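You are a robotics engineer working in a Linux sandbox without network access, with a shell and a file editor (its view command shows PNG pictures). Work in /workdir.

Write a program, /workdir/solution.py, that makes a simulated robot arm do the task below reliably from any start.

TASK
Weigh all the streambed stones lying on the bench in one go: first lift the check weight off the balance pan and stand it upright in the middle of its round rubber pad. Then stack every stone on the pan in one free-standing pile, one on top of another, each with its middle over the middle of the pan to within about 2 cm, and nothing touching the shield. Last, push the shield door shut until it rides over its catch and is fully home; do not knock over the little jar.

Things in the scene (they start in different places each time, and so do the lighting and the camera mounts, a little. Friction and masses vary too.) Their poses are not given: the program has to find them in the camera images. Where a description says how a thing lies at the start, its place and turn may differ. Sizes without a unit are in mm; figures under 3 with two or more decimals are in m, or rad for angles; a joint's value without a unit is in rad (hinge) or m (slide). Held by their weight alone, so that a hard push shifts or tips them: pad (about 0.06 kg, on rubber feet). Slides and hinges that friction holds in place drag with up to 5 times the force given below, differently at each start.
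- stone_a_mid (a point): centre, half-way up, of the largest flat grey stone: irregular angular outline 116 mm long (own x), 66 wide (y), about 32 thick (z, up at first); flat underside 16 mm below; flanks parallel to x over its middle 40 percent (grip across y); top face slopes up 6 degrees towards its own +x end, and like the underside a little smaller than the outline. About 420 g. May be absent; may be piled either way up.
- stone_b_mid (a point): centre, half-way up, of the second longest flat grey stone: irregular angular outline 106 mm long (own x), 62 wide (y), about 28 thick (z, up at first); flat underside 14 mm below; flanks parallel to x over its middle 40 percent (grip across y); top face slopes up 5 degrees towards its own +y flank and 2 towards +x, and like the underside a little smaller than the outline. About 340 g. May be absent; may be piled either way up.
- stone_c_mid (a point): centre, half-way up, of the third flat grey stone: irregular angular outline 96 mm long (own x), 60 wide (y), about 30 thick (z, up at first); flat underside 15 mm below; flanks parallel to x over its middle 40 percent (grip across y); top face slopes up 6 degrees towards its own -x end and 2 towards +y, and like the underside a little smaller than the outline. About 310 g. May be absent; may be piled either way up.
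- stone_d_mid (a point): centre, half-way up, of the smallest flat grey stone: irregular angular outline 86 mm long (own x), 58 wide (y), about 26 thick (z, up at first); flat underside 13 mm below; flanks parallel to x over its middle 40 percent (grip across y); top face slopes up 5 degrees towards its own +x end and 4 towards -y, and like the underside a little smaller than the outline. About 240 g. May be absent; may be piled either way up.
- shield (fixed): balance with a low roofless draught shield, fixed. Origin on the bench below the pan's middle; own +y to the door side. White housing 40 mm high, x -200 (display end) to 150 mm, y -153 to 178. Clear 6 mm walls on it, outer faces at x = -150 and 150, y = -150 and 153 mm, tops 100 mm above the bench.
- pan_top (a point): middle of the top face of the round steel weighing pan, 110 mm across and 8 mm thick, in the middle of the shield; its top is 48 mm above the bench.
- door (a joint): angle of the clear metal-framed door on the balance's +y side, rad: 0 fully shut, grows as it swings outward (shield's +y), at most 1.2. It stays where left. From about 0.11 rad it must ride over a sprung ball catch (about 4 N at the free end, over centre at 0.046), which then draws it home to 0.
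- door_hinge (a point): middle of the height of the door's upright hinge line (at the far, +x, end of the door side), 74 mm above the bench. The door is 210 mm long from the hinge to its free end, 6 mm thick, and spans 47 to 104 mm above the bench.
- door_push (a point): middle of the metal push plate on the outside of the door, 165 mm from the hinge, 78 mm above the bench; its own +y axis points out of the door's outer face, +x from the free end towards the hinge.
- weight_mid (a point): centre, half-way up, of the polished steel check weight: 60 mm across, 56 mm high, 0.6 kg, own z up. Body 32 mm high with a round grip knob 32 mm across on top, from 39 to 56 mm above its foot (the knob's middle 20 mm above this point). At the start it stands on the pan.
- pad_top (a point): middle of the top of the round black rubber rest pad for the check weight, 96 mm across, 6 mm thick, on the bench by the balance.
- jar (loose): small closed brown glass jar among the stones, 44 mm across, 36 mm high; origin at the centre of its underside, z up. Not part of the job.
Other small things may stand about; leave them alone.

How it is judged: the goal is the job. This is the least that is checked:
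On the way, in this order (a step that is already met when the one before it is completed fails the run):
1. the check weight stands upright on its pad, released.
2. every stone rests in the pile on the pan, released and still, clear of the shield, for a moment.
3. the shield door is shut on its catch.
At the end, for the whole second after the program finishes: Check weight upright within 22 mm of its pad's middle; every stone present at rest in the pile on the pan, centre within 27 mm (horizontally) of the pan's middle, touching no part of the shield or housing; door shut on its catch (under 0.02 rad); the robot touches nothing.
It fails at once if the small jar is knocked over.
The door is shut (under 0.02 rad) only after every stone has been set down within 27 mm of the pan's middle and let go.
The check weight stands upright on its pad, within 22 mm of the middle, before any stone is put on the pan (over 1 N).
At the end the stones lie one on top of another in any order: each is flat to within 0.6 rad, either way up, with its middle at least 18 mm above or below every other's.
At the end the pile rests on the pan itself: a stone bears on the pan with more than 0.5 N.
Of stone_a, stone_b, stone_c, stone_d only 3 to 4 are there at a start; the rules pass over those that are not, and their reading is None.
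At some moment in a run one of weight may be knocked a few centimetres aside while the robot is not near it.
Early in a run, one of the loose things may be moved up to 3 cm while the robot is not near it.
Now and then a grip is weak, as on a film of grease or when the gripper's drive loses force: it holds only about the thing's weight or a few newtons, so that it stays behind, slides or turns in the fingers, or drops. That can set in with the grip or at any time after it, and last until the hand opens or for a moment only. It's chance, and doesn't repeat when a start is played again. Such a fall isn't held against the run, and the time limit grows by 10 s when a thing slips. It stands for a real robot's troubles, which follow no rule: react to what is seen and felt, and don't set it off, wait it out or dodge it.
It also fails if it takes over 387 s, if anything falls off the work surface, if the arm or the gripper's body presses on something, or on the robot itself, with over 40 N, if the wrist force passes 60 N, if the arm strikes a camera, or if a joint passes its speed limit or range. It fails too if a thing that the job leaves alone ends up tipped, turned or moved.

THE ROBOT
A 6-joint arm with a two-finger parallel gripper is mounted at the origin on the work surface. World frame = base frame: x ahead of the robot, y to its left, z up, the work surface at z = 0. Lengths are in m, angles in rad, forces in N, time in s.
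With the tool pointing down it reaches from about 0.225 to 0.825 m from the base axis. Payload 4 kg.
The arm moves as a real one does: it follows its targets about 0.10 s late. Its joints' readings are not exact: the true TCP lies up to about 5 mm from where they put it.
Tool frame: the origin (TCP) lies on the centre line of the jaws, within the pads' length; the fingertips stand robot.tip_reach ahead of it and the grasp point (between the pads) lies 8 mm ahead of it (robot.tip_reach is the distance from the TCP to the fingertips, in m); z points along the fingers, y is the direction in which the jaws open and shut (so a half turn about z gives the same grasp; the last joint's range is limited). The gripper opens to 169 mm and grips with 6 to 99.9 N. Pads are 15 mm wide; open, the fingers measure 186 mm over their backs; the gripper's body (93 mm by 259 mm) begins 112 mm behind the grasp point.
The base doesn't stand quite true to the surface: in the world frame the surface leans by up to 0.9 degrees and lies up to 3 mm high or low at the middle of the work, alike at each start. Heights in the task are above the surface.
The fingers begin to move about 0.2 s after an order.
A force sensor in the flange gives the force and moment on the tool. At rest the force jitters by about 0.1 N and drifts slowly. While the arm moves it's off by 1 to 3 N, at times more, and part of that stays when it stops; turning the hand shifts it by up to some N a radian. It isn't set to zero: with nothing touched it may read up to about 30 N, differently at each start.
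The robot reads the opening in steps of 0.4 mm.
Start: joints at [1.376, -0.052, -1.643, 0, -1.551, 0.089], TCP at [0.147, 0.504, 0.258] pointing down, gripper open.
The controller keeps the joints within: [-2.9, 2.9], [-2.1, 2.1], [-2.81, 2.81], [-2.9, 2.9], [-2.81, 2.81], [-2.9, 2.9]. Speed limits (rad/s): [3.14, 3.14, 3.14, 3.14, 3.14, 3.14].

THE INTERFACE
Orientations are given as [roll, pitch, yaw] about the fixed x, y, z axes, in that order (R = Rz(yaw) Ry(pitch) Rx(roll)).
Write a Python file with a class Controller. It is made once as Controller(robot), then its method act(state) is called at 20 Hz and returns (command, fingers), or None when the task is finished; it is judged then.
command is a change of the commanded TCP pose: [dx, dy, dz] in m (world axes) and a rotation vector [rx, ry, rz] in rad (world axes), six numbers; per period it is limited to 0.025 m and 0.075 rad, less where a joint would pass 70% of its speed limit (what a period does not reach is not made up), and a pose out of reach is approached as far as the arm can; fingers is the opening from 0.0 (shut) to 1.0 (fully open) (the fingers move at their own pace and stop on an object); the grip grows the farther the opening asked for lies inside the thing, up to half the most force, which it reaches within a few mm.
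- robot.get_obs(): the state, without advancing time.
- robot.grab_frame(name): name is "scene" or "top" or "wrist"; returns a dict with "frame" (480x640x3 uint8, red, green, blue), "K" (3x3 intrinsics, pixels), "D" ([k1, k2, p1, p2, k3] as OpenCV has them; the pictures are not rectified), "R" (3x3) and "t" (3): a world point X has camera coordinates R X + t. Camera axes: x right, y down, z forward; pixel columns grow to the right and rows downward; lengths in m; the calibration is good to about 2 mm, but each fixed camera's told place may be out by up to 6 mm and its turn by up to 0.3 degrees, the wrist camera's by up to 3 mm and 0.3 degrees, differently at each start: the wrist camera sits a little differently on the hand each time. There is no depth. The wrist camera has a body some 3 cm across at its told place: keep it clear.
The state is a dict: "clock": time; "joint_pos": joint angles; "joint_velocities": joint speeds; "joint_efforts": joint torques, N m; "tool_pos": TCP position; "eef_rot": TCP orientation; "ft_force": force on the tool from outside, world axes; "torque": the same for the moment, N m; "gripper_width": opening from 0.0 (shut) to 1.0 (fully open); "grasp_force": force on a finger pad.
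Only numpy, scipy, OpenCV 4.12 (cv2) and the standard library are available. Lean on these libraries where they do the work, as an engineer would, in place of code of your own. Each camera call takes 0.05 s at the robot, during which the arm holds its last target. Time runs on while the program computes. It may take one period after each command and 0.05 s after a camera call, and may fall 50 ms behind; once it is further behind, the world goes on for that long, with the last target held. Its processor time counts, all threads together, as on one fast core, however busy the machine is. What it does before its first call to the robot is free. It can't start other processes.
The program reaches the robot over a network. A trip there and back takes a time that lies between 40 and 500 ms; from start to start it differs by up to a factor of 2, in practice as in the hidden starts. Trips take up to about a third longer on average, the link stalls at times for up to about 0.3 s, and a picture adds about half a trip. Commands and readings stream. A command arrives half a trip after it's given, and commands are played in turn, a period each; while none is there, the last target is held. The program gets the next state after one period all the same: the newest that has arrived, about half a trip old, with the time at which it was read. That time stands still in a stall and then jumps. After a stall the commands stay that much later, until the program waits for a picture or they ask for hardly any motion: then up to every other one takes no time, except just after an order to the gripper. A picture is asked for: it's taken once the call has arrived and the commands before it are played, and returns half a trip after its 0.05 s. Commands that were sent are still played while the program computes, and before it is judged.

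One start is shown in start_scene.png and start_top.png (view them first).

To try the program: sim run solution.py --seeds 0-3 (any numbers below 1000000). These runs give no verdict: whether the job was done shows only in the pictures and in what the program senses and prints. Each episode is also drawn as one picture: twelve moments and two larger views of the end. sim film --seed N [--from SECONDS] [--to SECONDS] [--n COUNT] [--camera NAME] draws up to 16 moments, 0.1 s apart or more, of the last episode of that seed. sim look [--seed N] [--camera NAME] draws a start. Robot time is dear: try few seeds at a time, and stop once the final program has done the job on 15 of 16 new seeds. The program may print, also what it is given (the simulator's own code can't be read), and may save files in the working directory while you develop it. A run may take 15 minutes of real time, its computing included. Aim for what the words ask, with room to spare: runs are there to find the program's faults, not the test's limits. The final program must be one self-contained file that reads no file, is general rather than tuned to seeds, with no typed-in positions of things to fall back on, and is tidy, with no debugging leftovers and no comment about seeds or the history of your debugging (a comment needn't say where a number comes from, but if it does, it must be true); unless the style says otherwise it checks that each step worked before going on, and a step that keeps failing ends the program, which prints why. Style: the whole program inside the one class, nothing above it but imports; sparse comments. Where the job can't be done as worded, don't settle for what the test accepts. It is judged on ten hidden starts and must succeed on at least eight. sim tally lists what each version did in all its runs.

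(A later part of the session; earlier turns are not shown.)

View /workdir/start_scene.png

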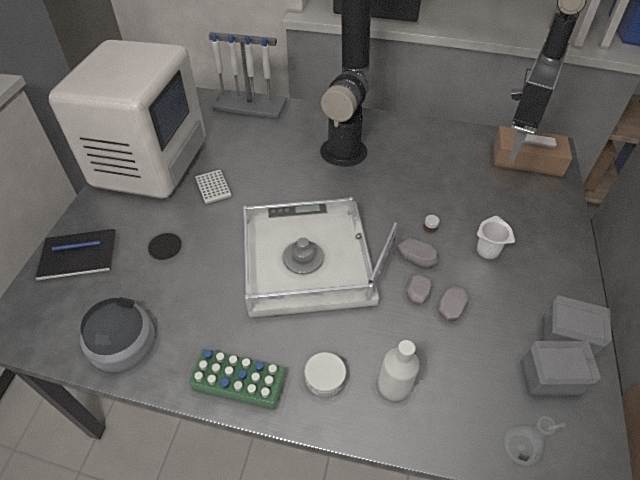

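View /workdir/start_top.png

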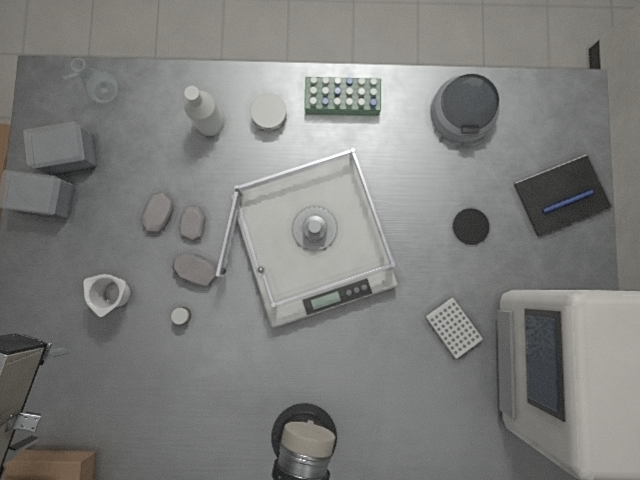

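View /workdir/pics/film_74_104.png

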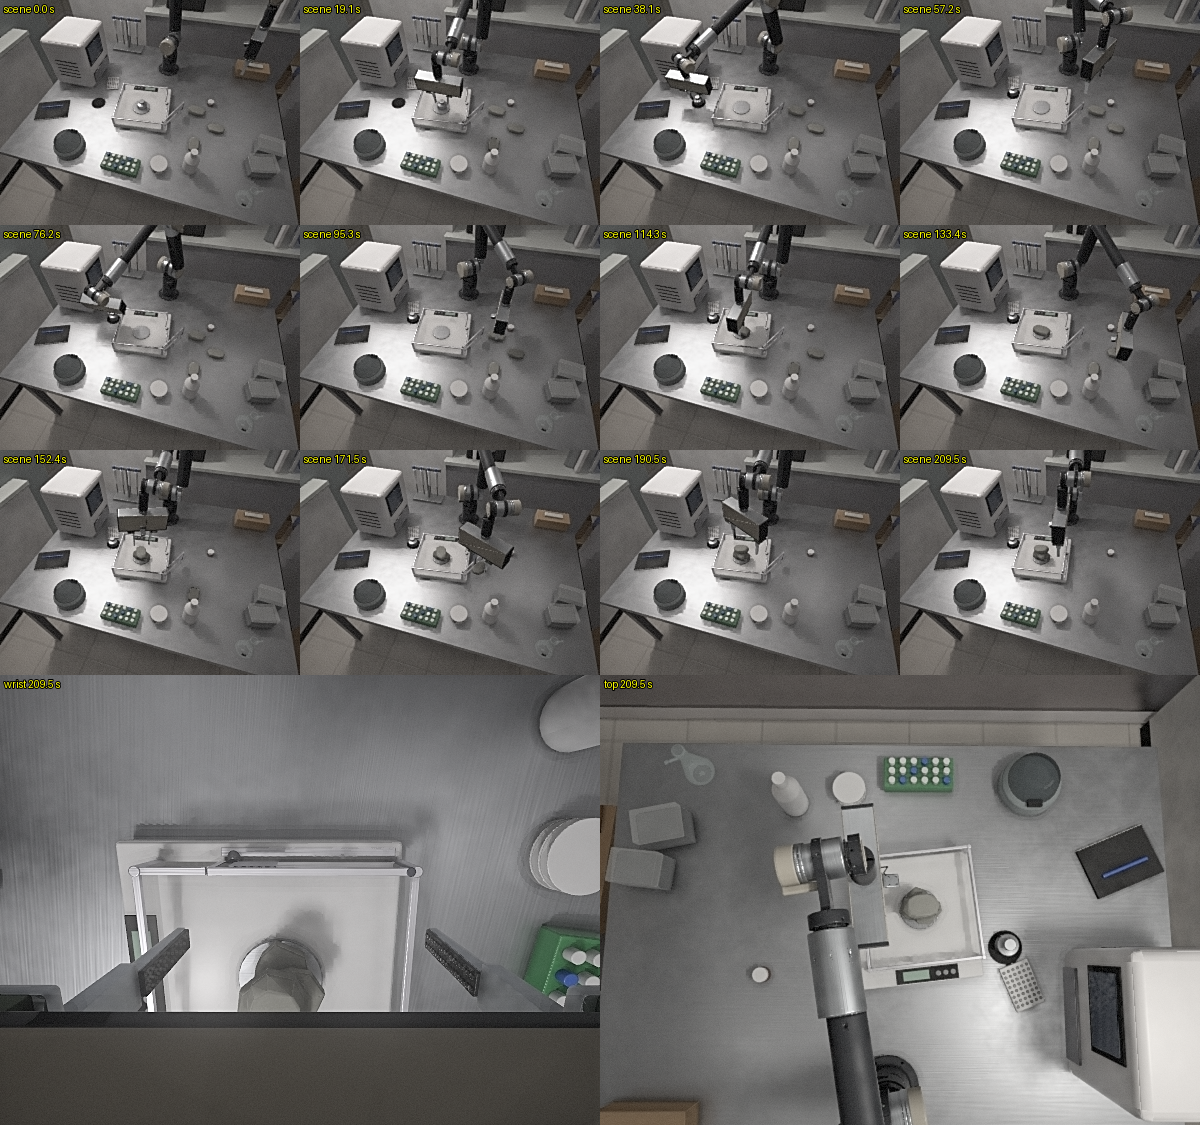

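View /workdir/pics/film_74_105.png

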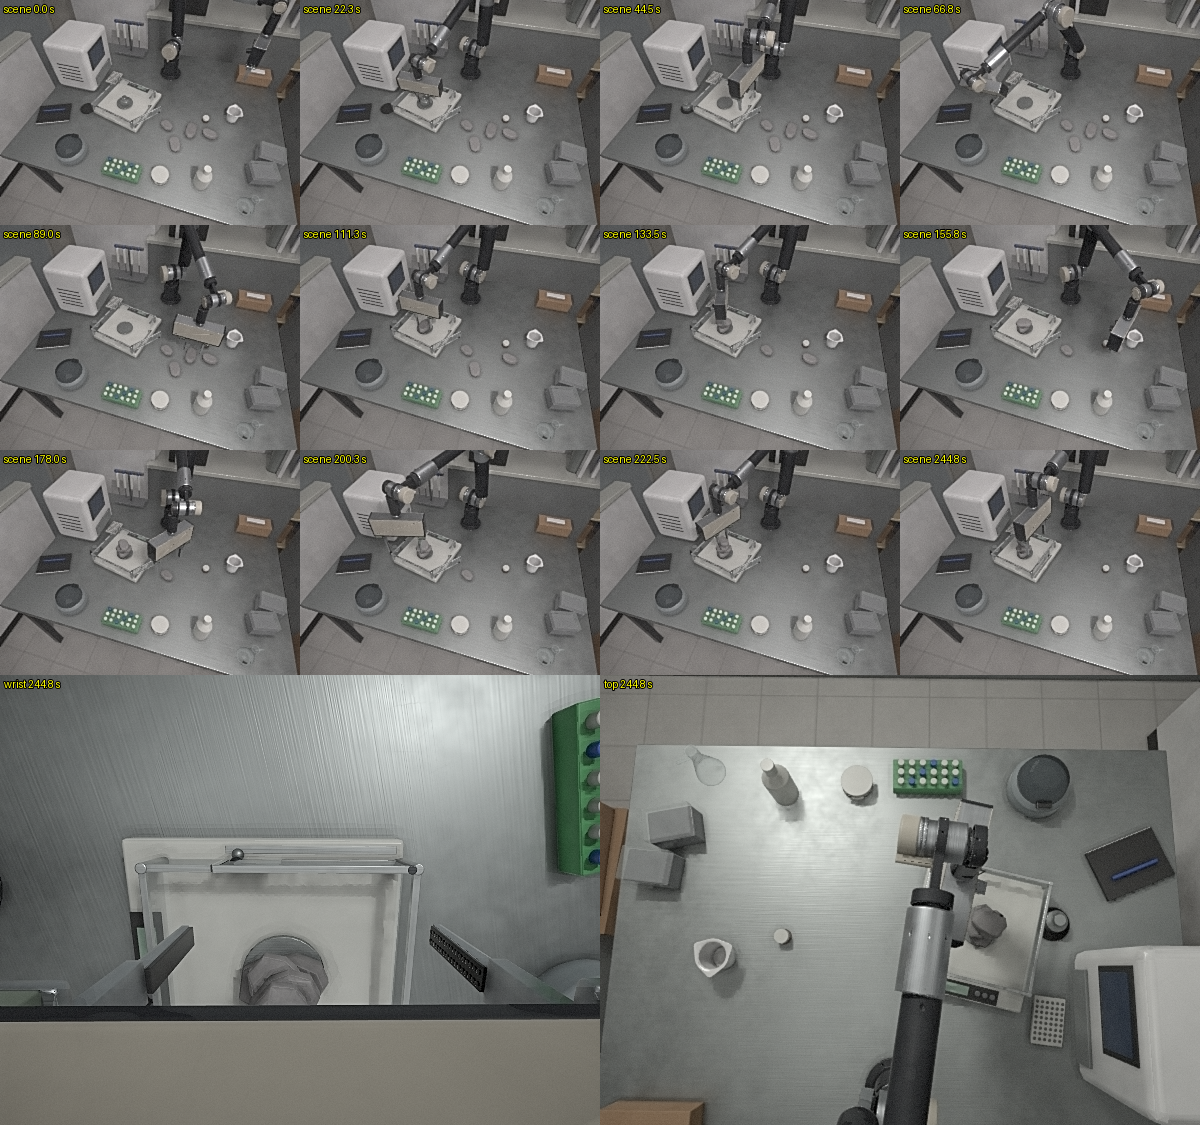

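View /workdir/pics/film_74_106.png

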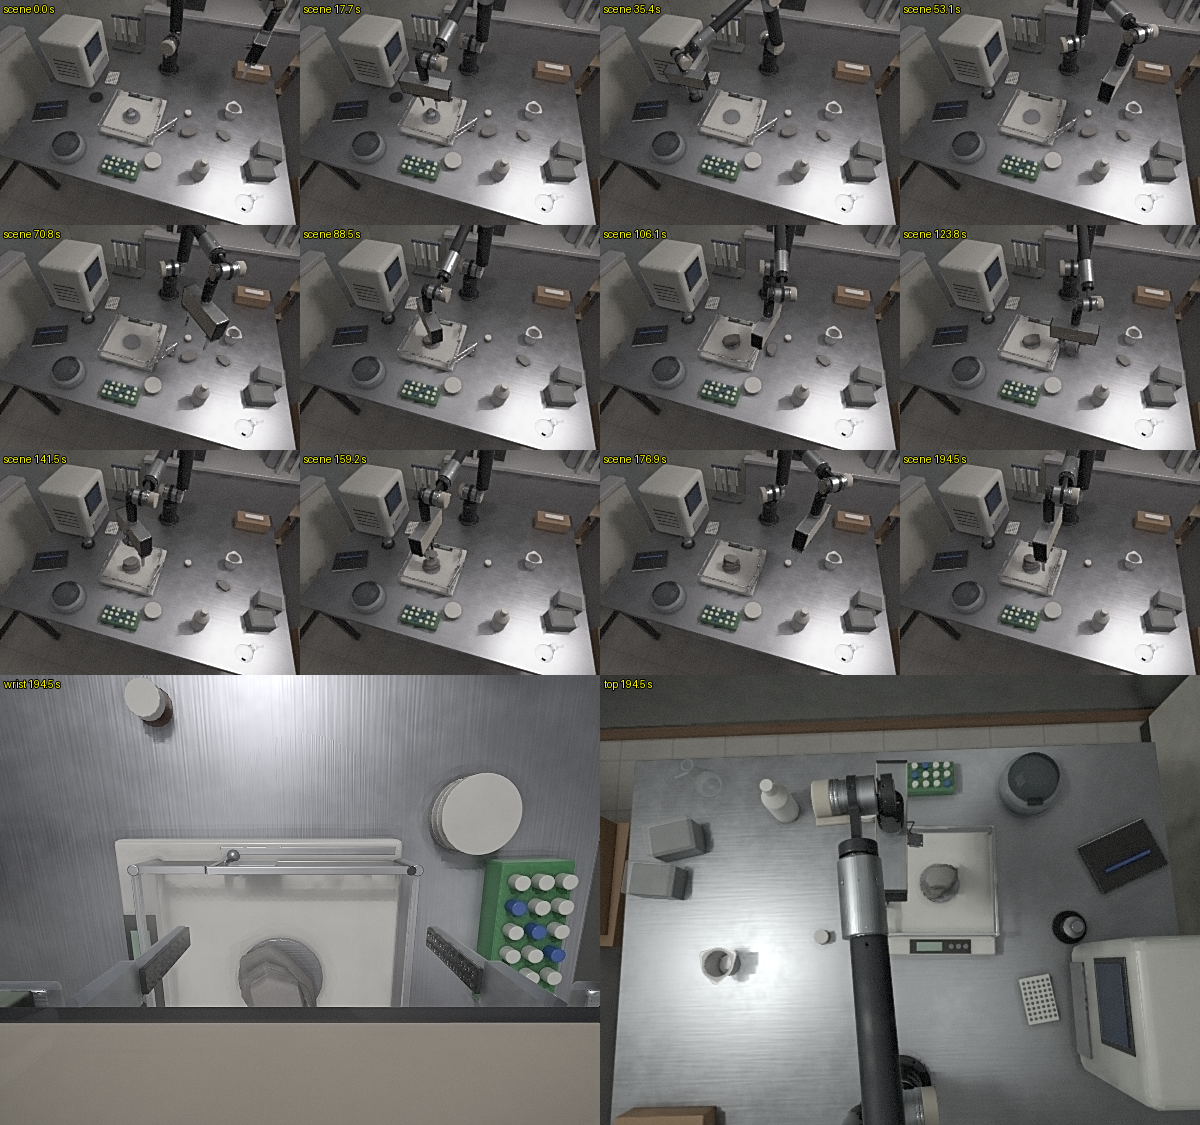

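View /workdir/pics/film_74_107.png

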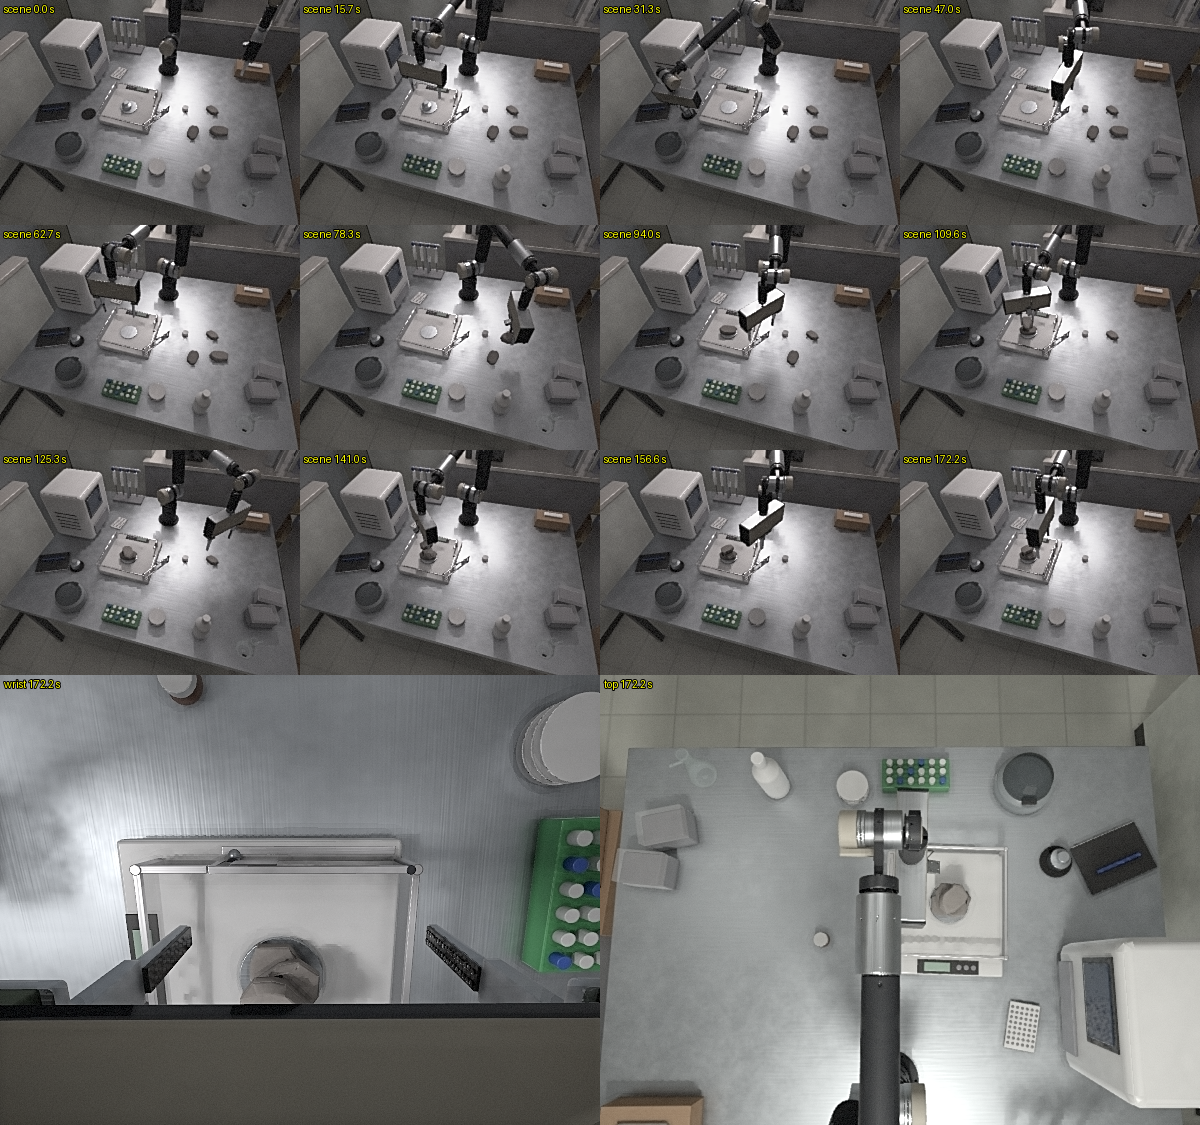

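```bash
cd /workdir && sim run solution.py --seeds 108-111
```

```text
seed 108: ran (212.67 s, 4.55 s of it while the program computed)
  peaks (forces smoothed over 0.04 s; joint_speed as a share of its limit): {'wrist_N': 12.86, 'joint_speed': 0.4}
  printed:
    Done: 3 stones in the pile, door at 0.003 rad.
seed 109: ran (163.64 s, 5.03 s of it while the program computed)
  peaks (forces smoothed over 0.04 s; joint_speed as a share of its limit): {'wrist_N': 12.14, 'joint_speed': 0.49}
  printed:
    Done: 3 stones in the pile, door at 0.002 rad.
seed 110: ran (241.42 s, 8.01 s of it while the program computed)
  peaks (forces smoothed over 0.04 s; joint_speed as a share of its limit): {'wrist_N': 17.25, 'joint_speed': 0.45}
  printed:
    79 s, pile_stones: the load slipped out of the fingers
    Done: 4 stones in the pile, door at 0.003 rad.
seed 111: ran (208.66 s, 4.88 s of it while the program computed)
  peaks (forces smoothed over 0.04 s; joint_speed as a share of its limit): {'wrist_N': 13.41, 'joint_speed': 0.5}
  printed:
    The grip is weak; gripping again.
    Done: 4 stones in the pile, door at 0.003 rad.
seed 108 drawn, picture: /workdir/pics/film_78_108.png
seed 109 drawn, picture: /workdir/pics/film_78_109.png
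seed 110 drawn, picture: /workdir/pics/film_78_110.png
seed 111 drawn, picture: /workdir/pics/film_78_111.png
4 run
```

View /workdir/pics/film_78_108.png

View /workdir/pics/film_78_109.png

View /workdir/pics/film_78_110.png

View /workdir/pics/film_78_111.png

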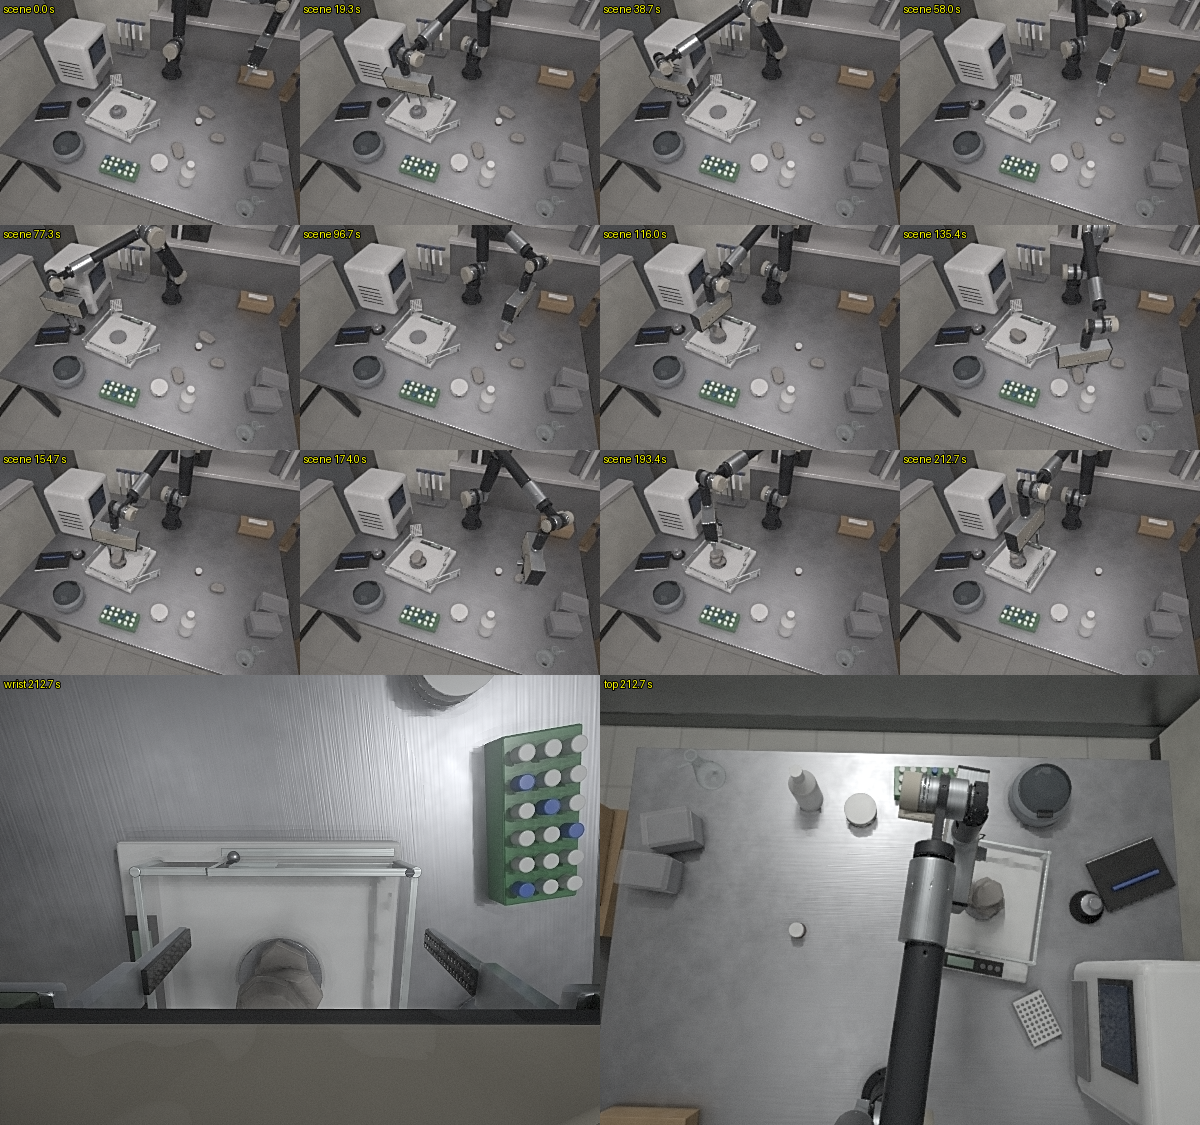

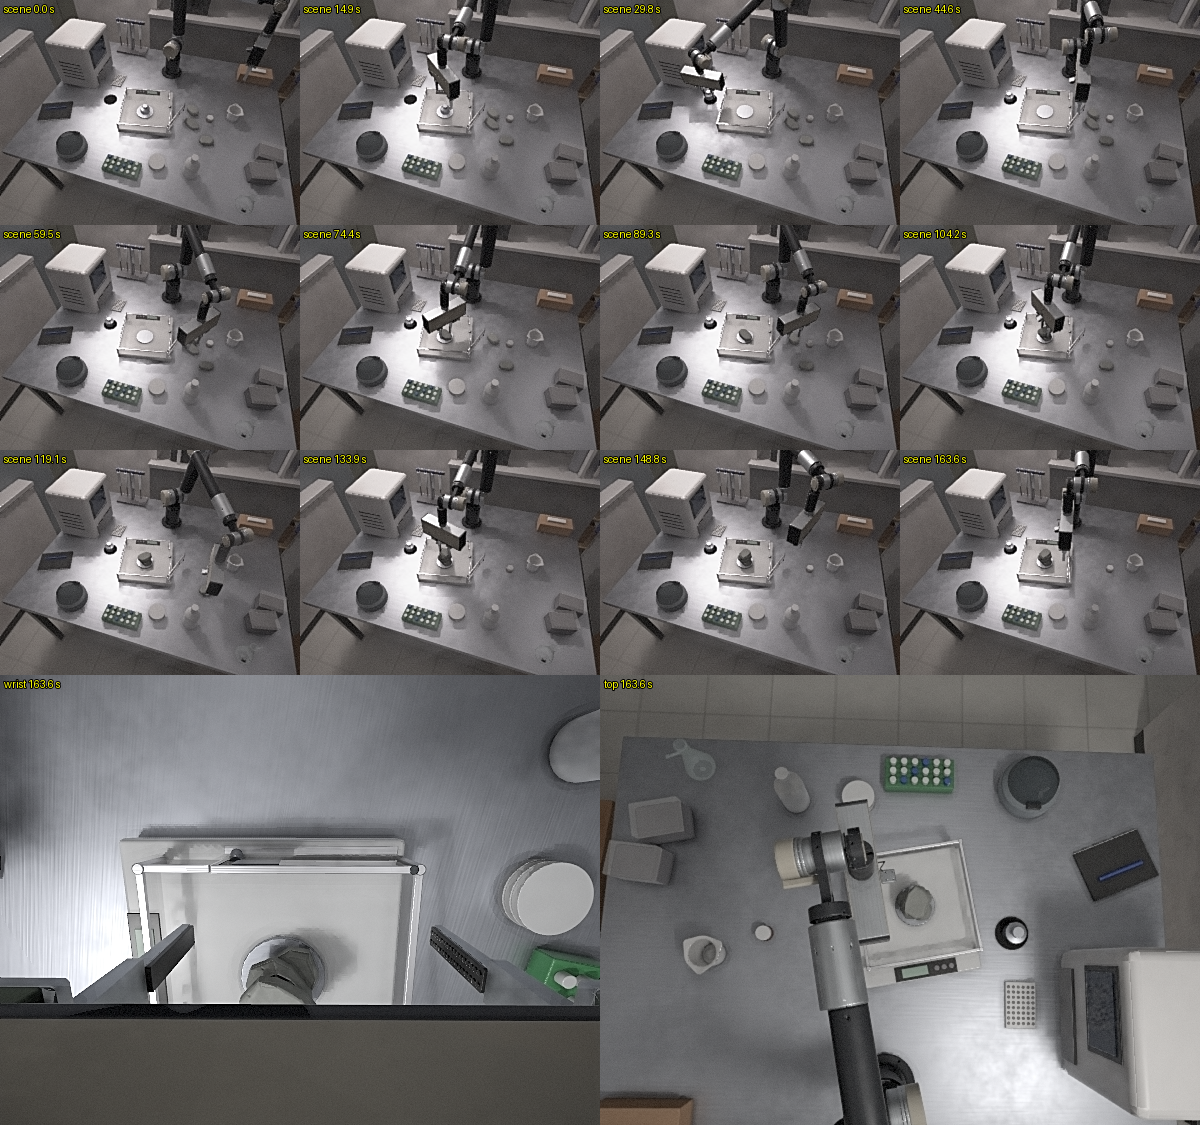

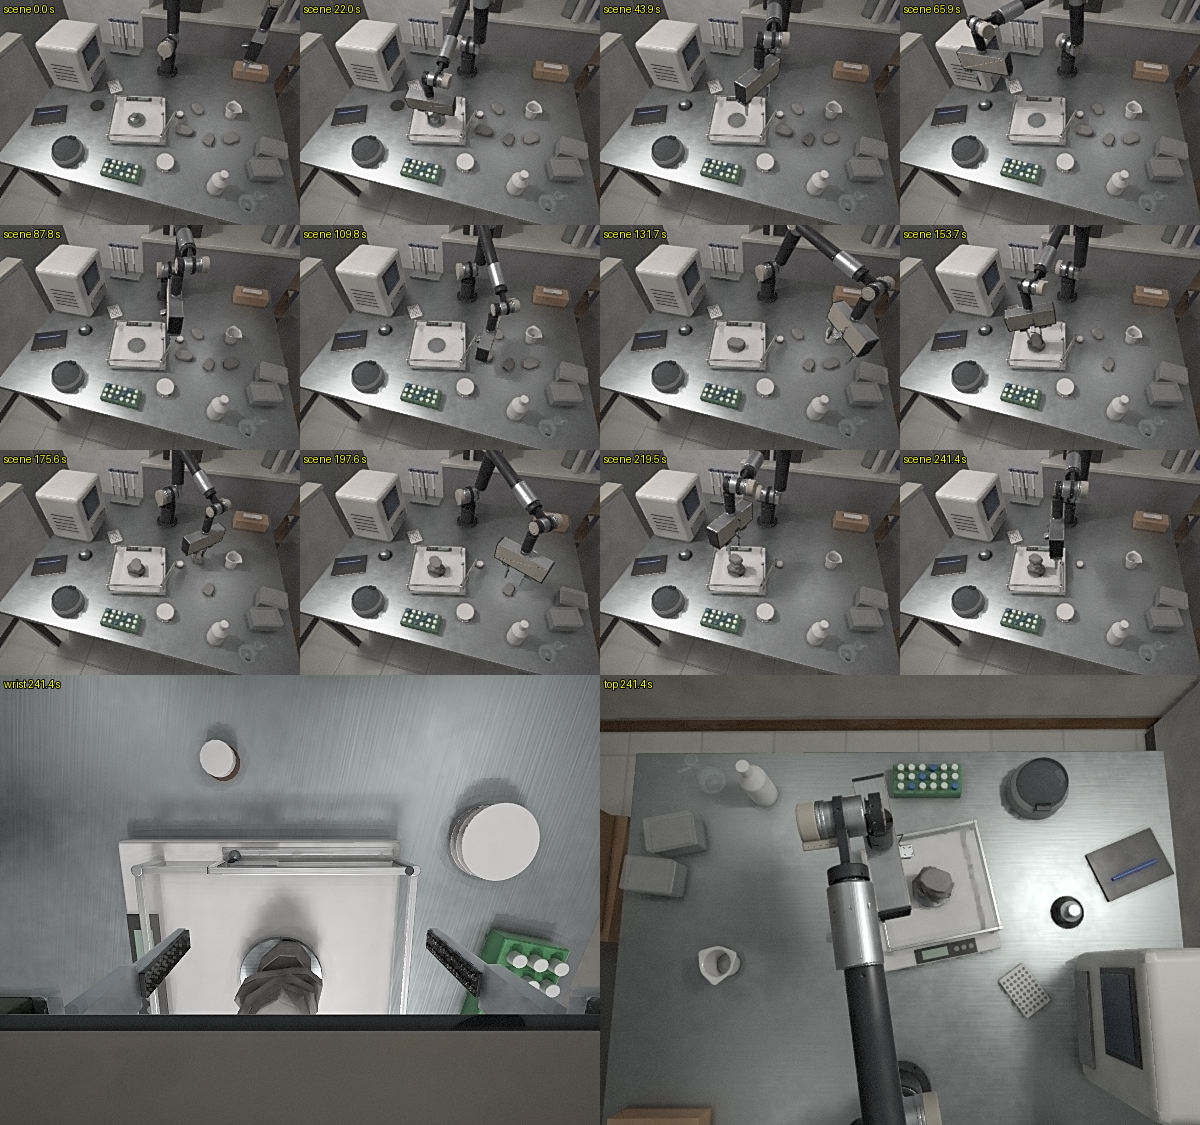

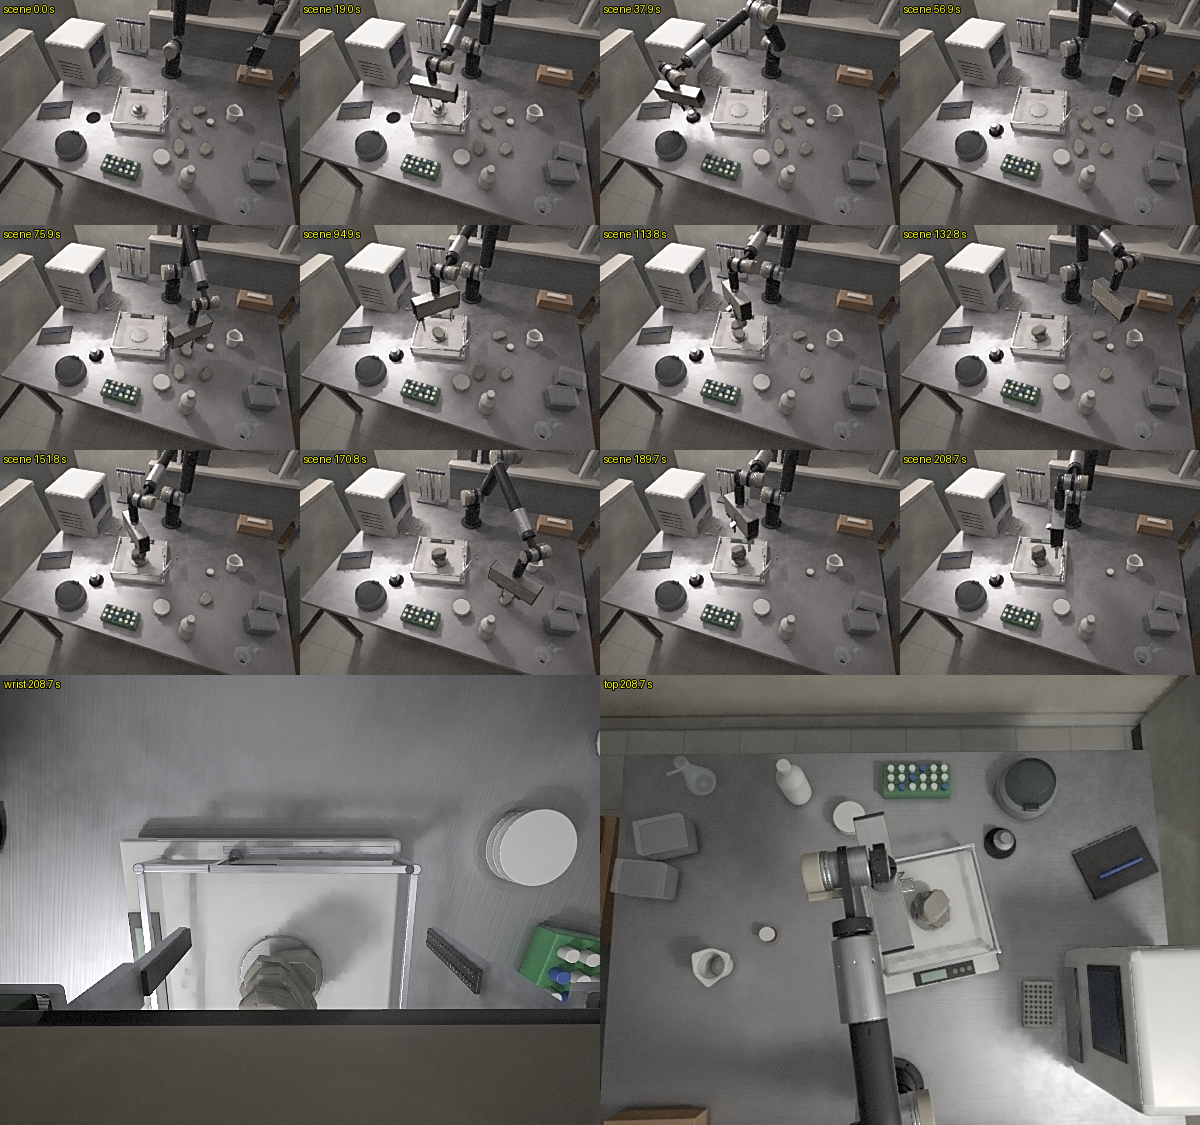

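```bash
cd /workdir && sim run solution.py --seeds 112-115
```

```text
seed 112: ran (196.87 s, 4.65 s of it while the program computed)
  peaks (forces smoothed over 0.04 s; joint_speed as a share of its limit): {'wrist_N': 10.06, 'joint_speed': 0.42}
  printed:
    Done: 3 stones in the pile, door at 0.005 rad.
seed 113: ran (247.72 s, 8.74 s of it while the program computed)
  peaks (forces smoothed over 0.04 s; joint_speed as a share of its limit): {'wrist_N': 20.21, 'joint_speed': 0.44}
  printed:
    72 s, pile_stones: the load slipped out of the fingers
    Done: 4 stones in the pile, door at 0.005 rad.
seed 114: ran (231.28 s, 5.11 s of it while the program computed)
  peaks (forces smoothed over 0.04 s; joint_speed as a share of its limit): {'wrist_N': 11.13, 'joint_speed': 0.46}
  printed:
    Done: 4 stones in the pile, door at 0.001 rad.
seed 115: ran (198.9 s, 5.14 s of it while the program computed)
  peaks (forces smoothed over 0.04 s; joint_speed as a share of its limit): {'wrist_N': 13.65, 'joint_speed': 0.5}
  printed:
    Done: 3 stones in the pile, door at 0.003 rad.
seed 112 drawn, picture: /workdir/pics/film_82_112.png
seed 113 drawn, picture: /workdir/pics/film_82_113.png
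seed 114 drawn, picture: /workdir/pics/film_82_114.png
seed 115 drawn, picture: /workdir/pics/film_82_115.png
4 run
```

View /workdir/pics/film_82_112.png

View /workdir/pics/film_82_113.png

View /workdir/pics/film_82_114.png

View /workdir/pics/film_82_115.png

```bash
cd /workdir && sim tally | tail -60; grep -n -i -E "seed|debug|pickle|open\(" solution.py
```

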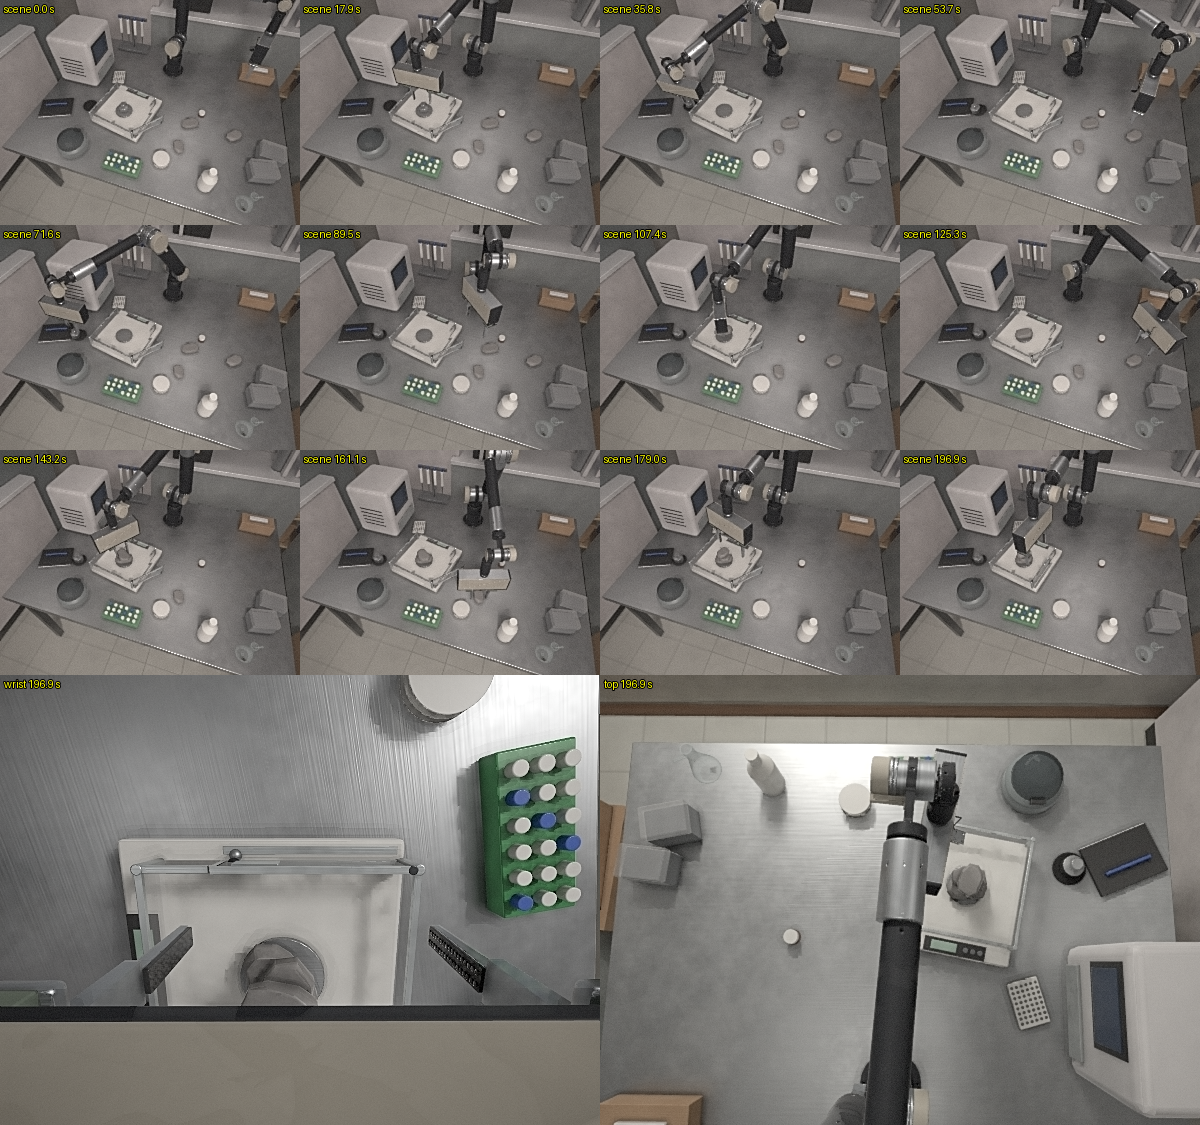

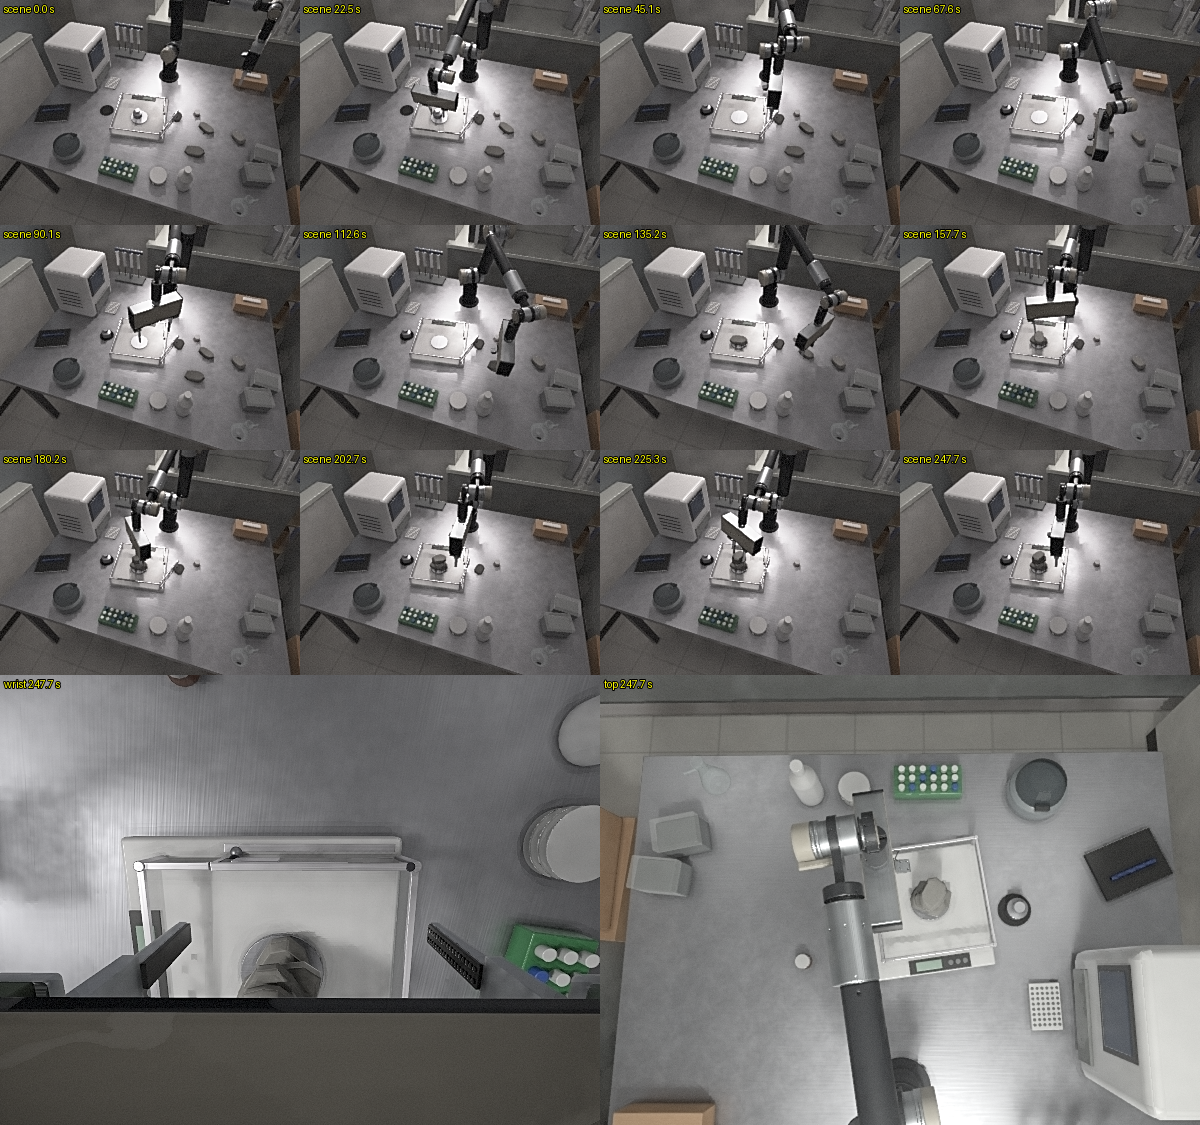

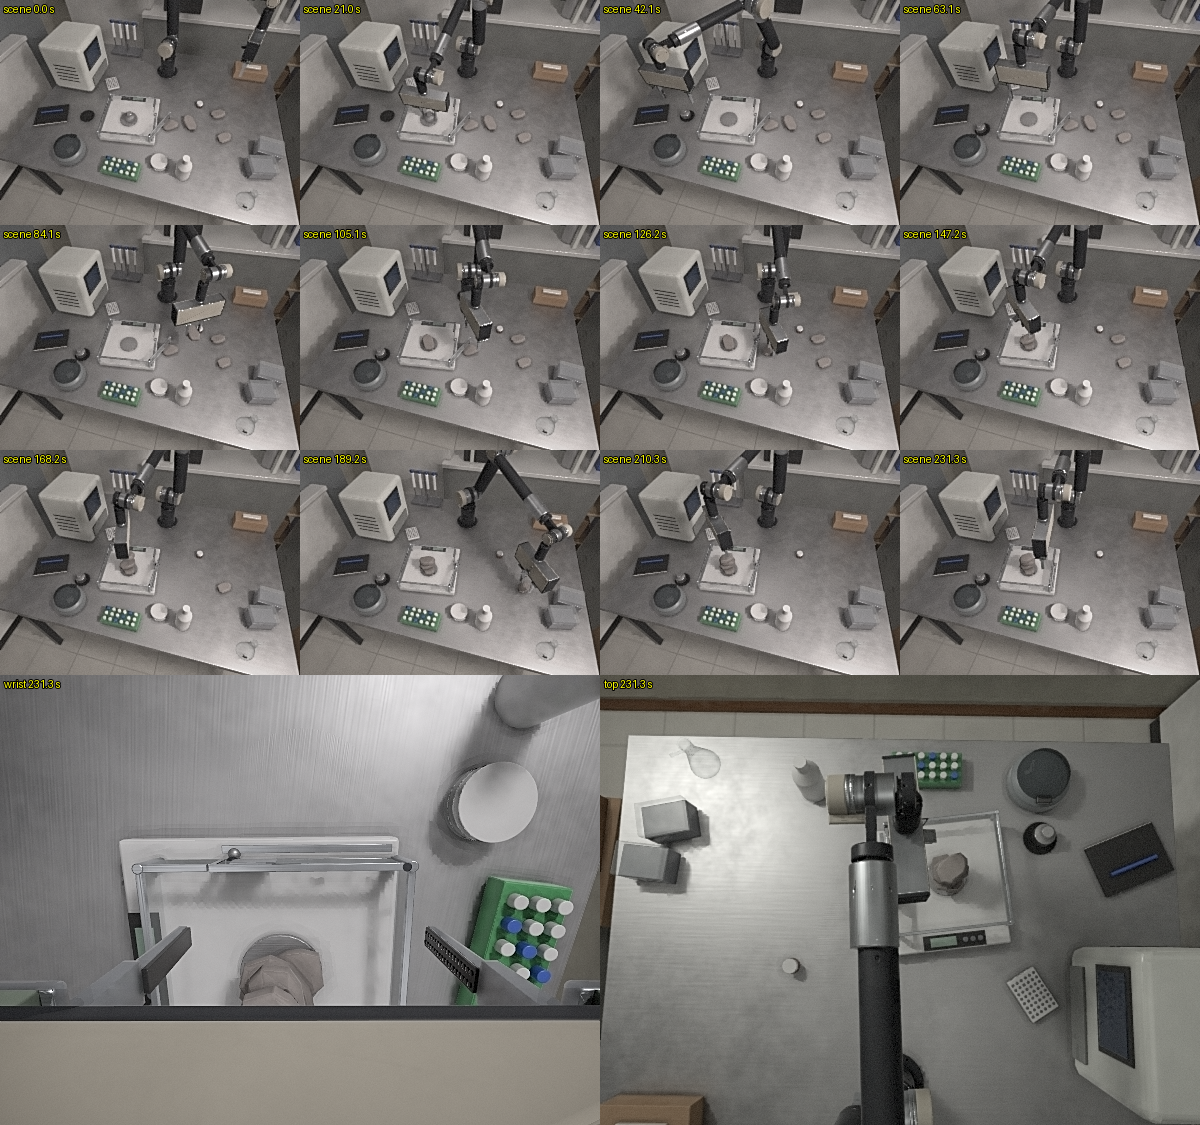

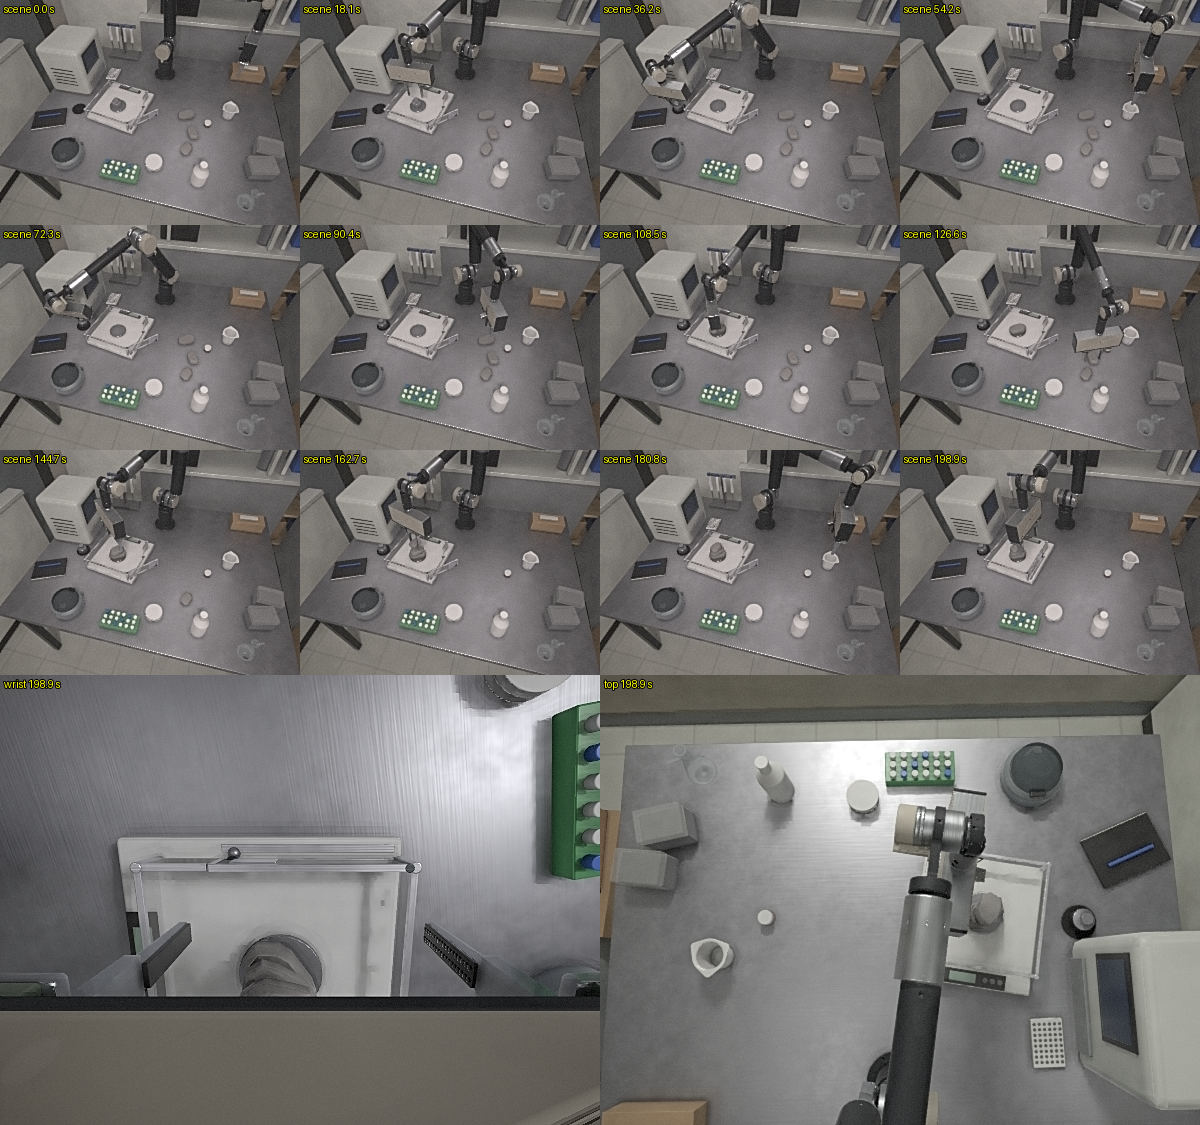

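```text
version 1, ex1.py: 2 runs, on seeds 0-1; peak wrist force 6 N, highest fall 0 mm, largest shift of a thing to be left alone 0 mm
version 2, ex2.py: 1 runs, on seeds 0; peak wrist force 16 N, highest fall 0 mm, largest shift of a thing to be left alone 0 mm
version 3, ex3.py: 36 runs, on seeds 0-35; peak wrist force 0 N, highest fall 0 mm, largest shift of a thing to be left alone 0 mm
version 4, dev.py: 1 runs, on seeds 0; peak wrist force 27 N, highest fall 2 mm, largest shift of a thing to be left alone 0 mm
version 5, dev.py: 2 runs, on seeds 0-1; peak wrist force 41 N, highest fall 1 mm, largest shift of a thing to be left alone 0 mm
version 6, dev.py: 4 runs, on seeds 15,27-28,31; peak wrist force 6 N, highest fall 0 mm, largest shift of a thing to be left alone 0 mm
version 7, dev.py: 4 runs, on seeds 0-1,27,31; peak wrist force 35 N, highest fall 0 mm, largest shift of a thing to be left alone 0 mm
version 8, dev.py: 4 runs, on seeds 0,3,12,28; peak wrist force 15 N, highest fall 0 mm, largest shift of a thing to be left alone 0 mm
version 9, dev.py: 4 runs, on seeds 3,12,18,30; peak wrist force 15 N, highest fall 1 mm, largest shift of a thing to be left alone 0 mm
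version 10, dev.py: 4 runs, on seeds 4-5,7-8; peak wrist force 24 N, highest fall 72 mm, largest shift of a thing to be left alone 0 mm
version 11, dev.py: 4 runs, on seeds 4,9,13,21; peak wrist force 12 N, highest fall 90 mm, largest shift of a thing to be left alone 0 mm
version 12, solution.py as it stands: 16 runs, on seeds 100-115; peak wrist force 24 N, highest fall 0 mm, largest shift of a thing to be left alone 42 mm
```

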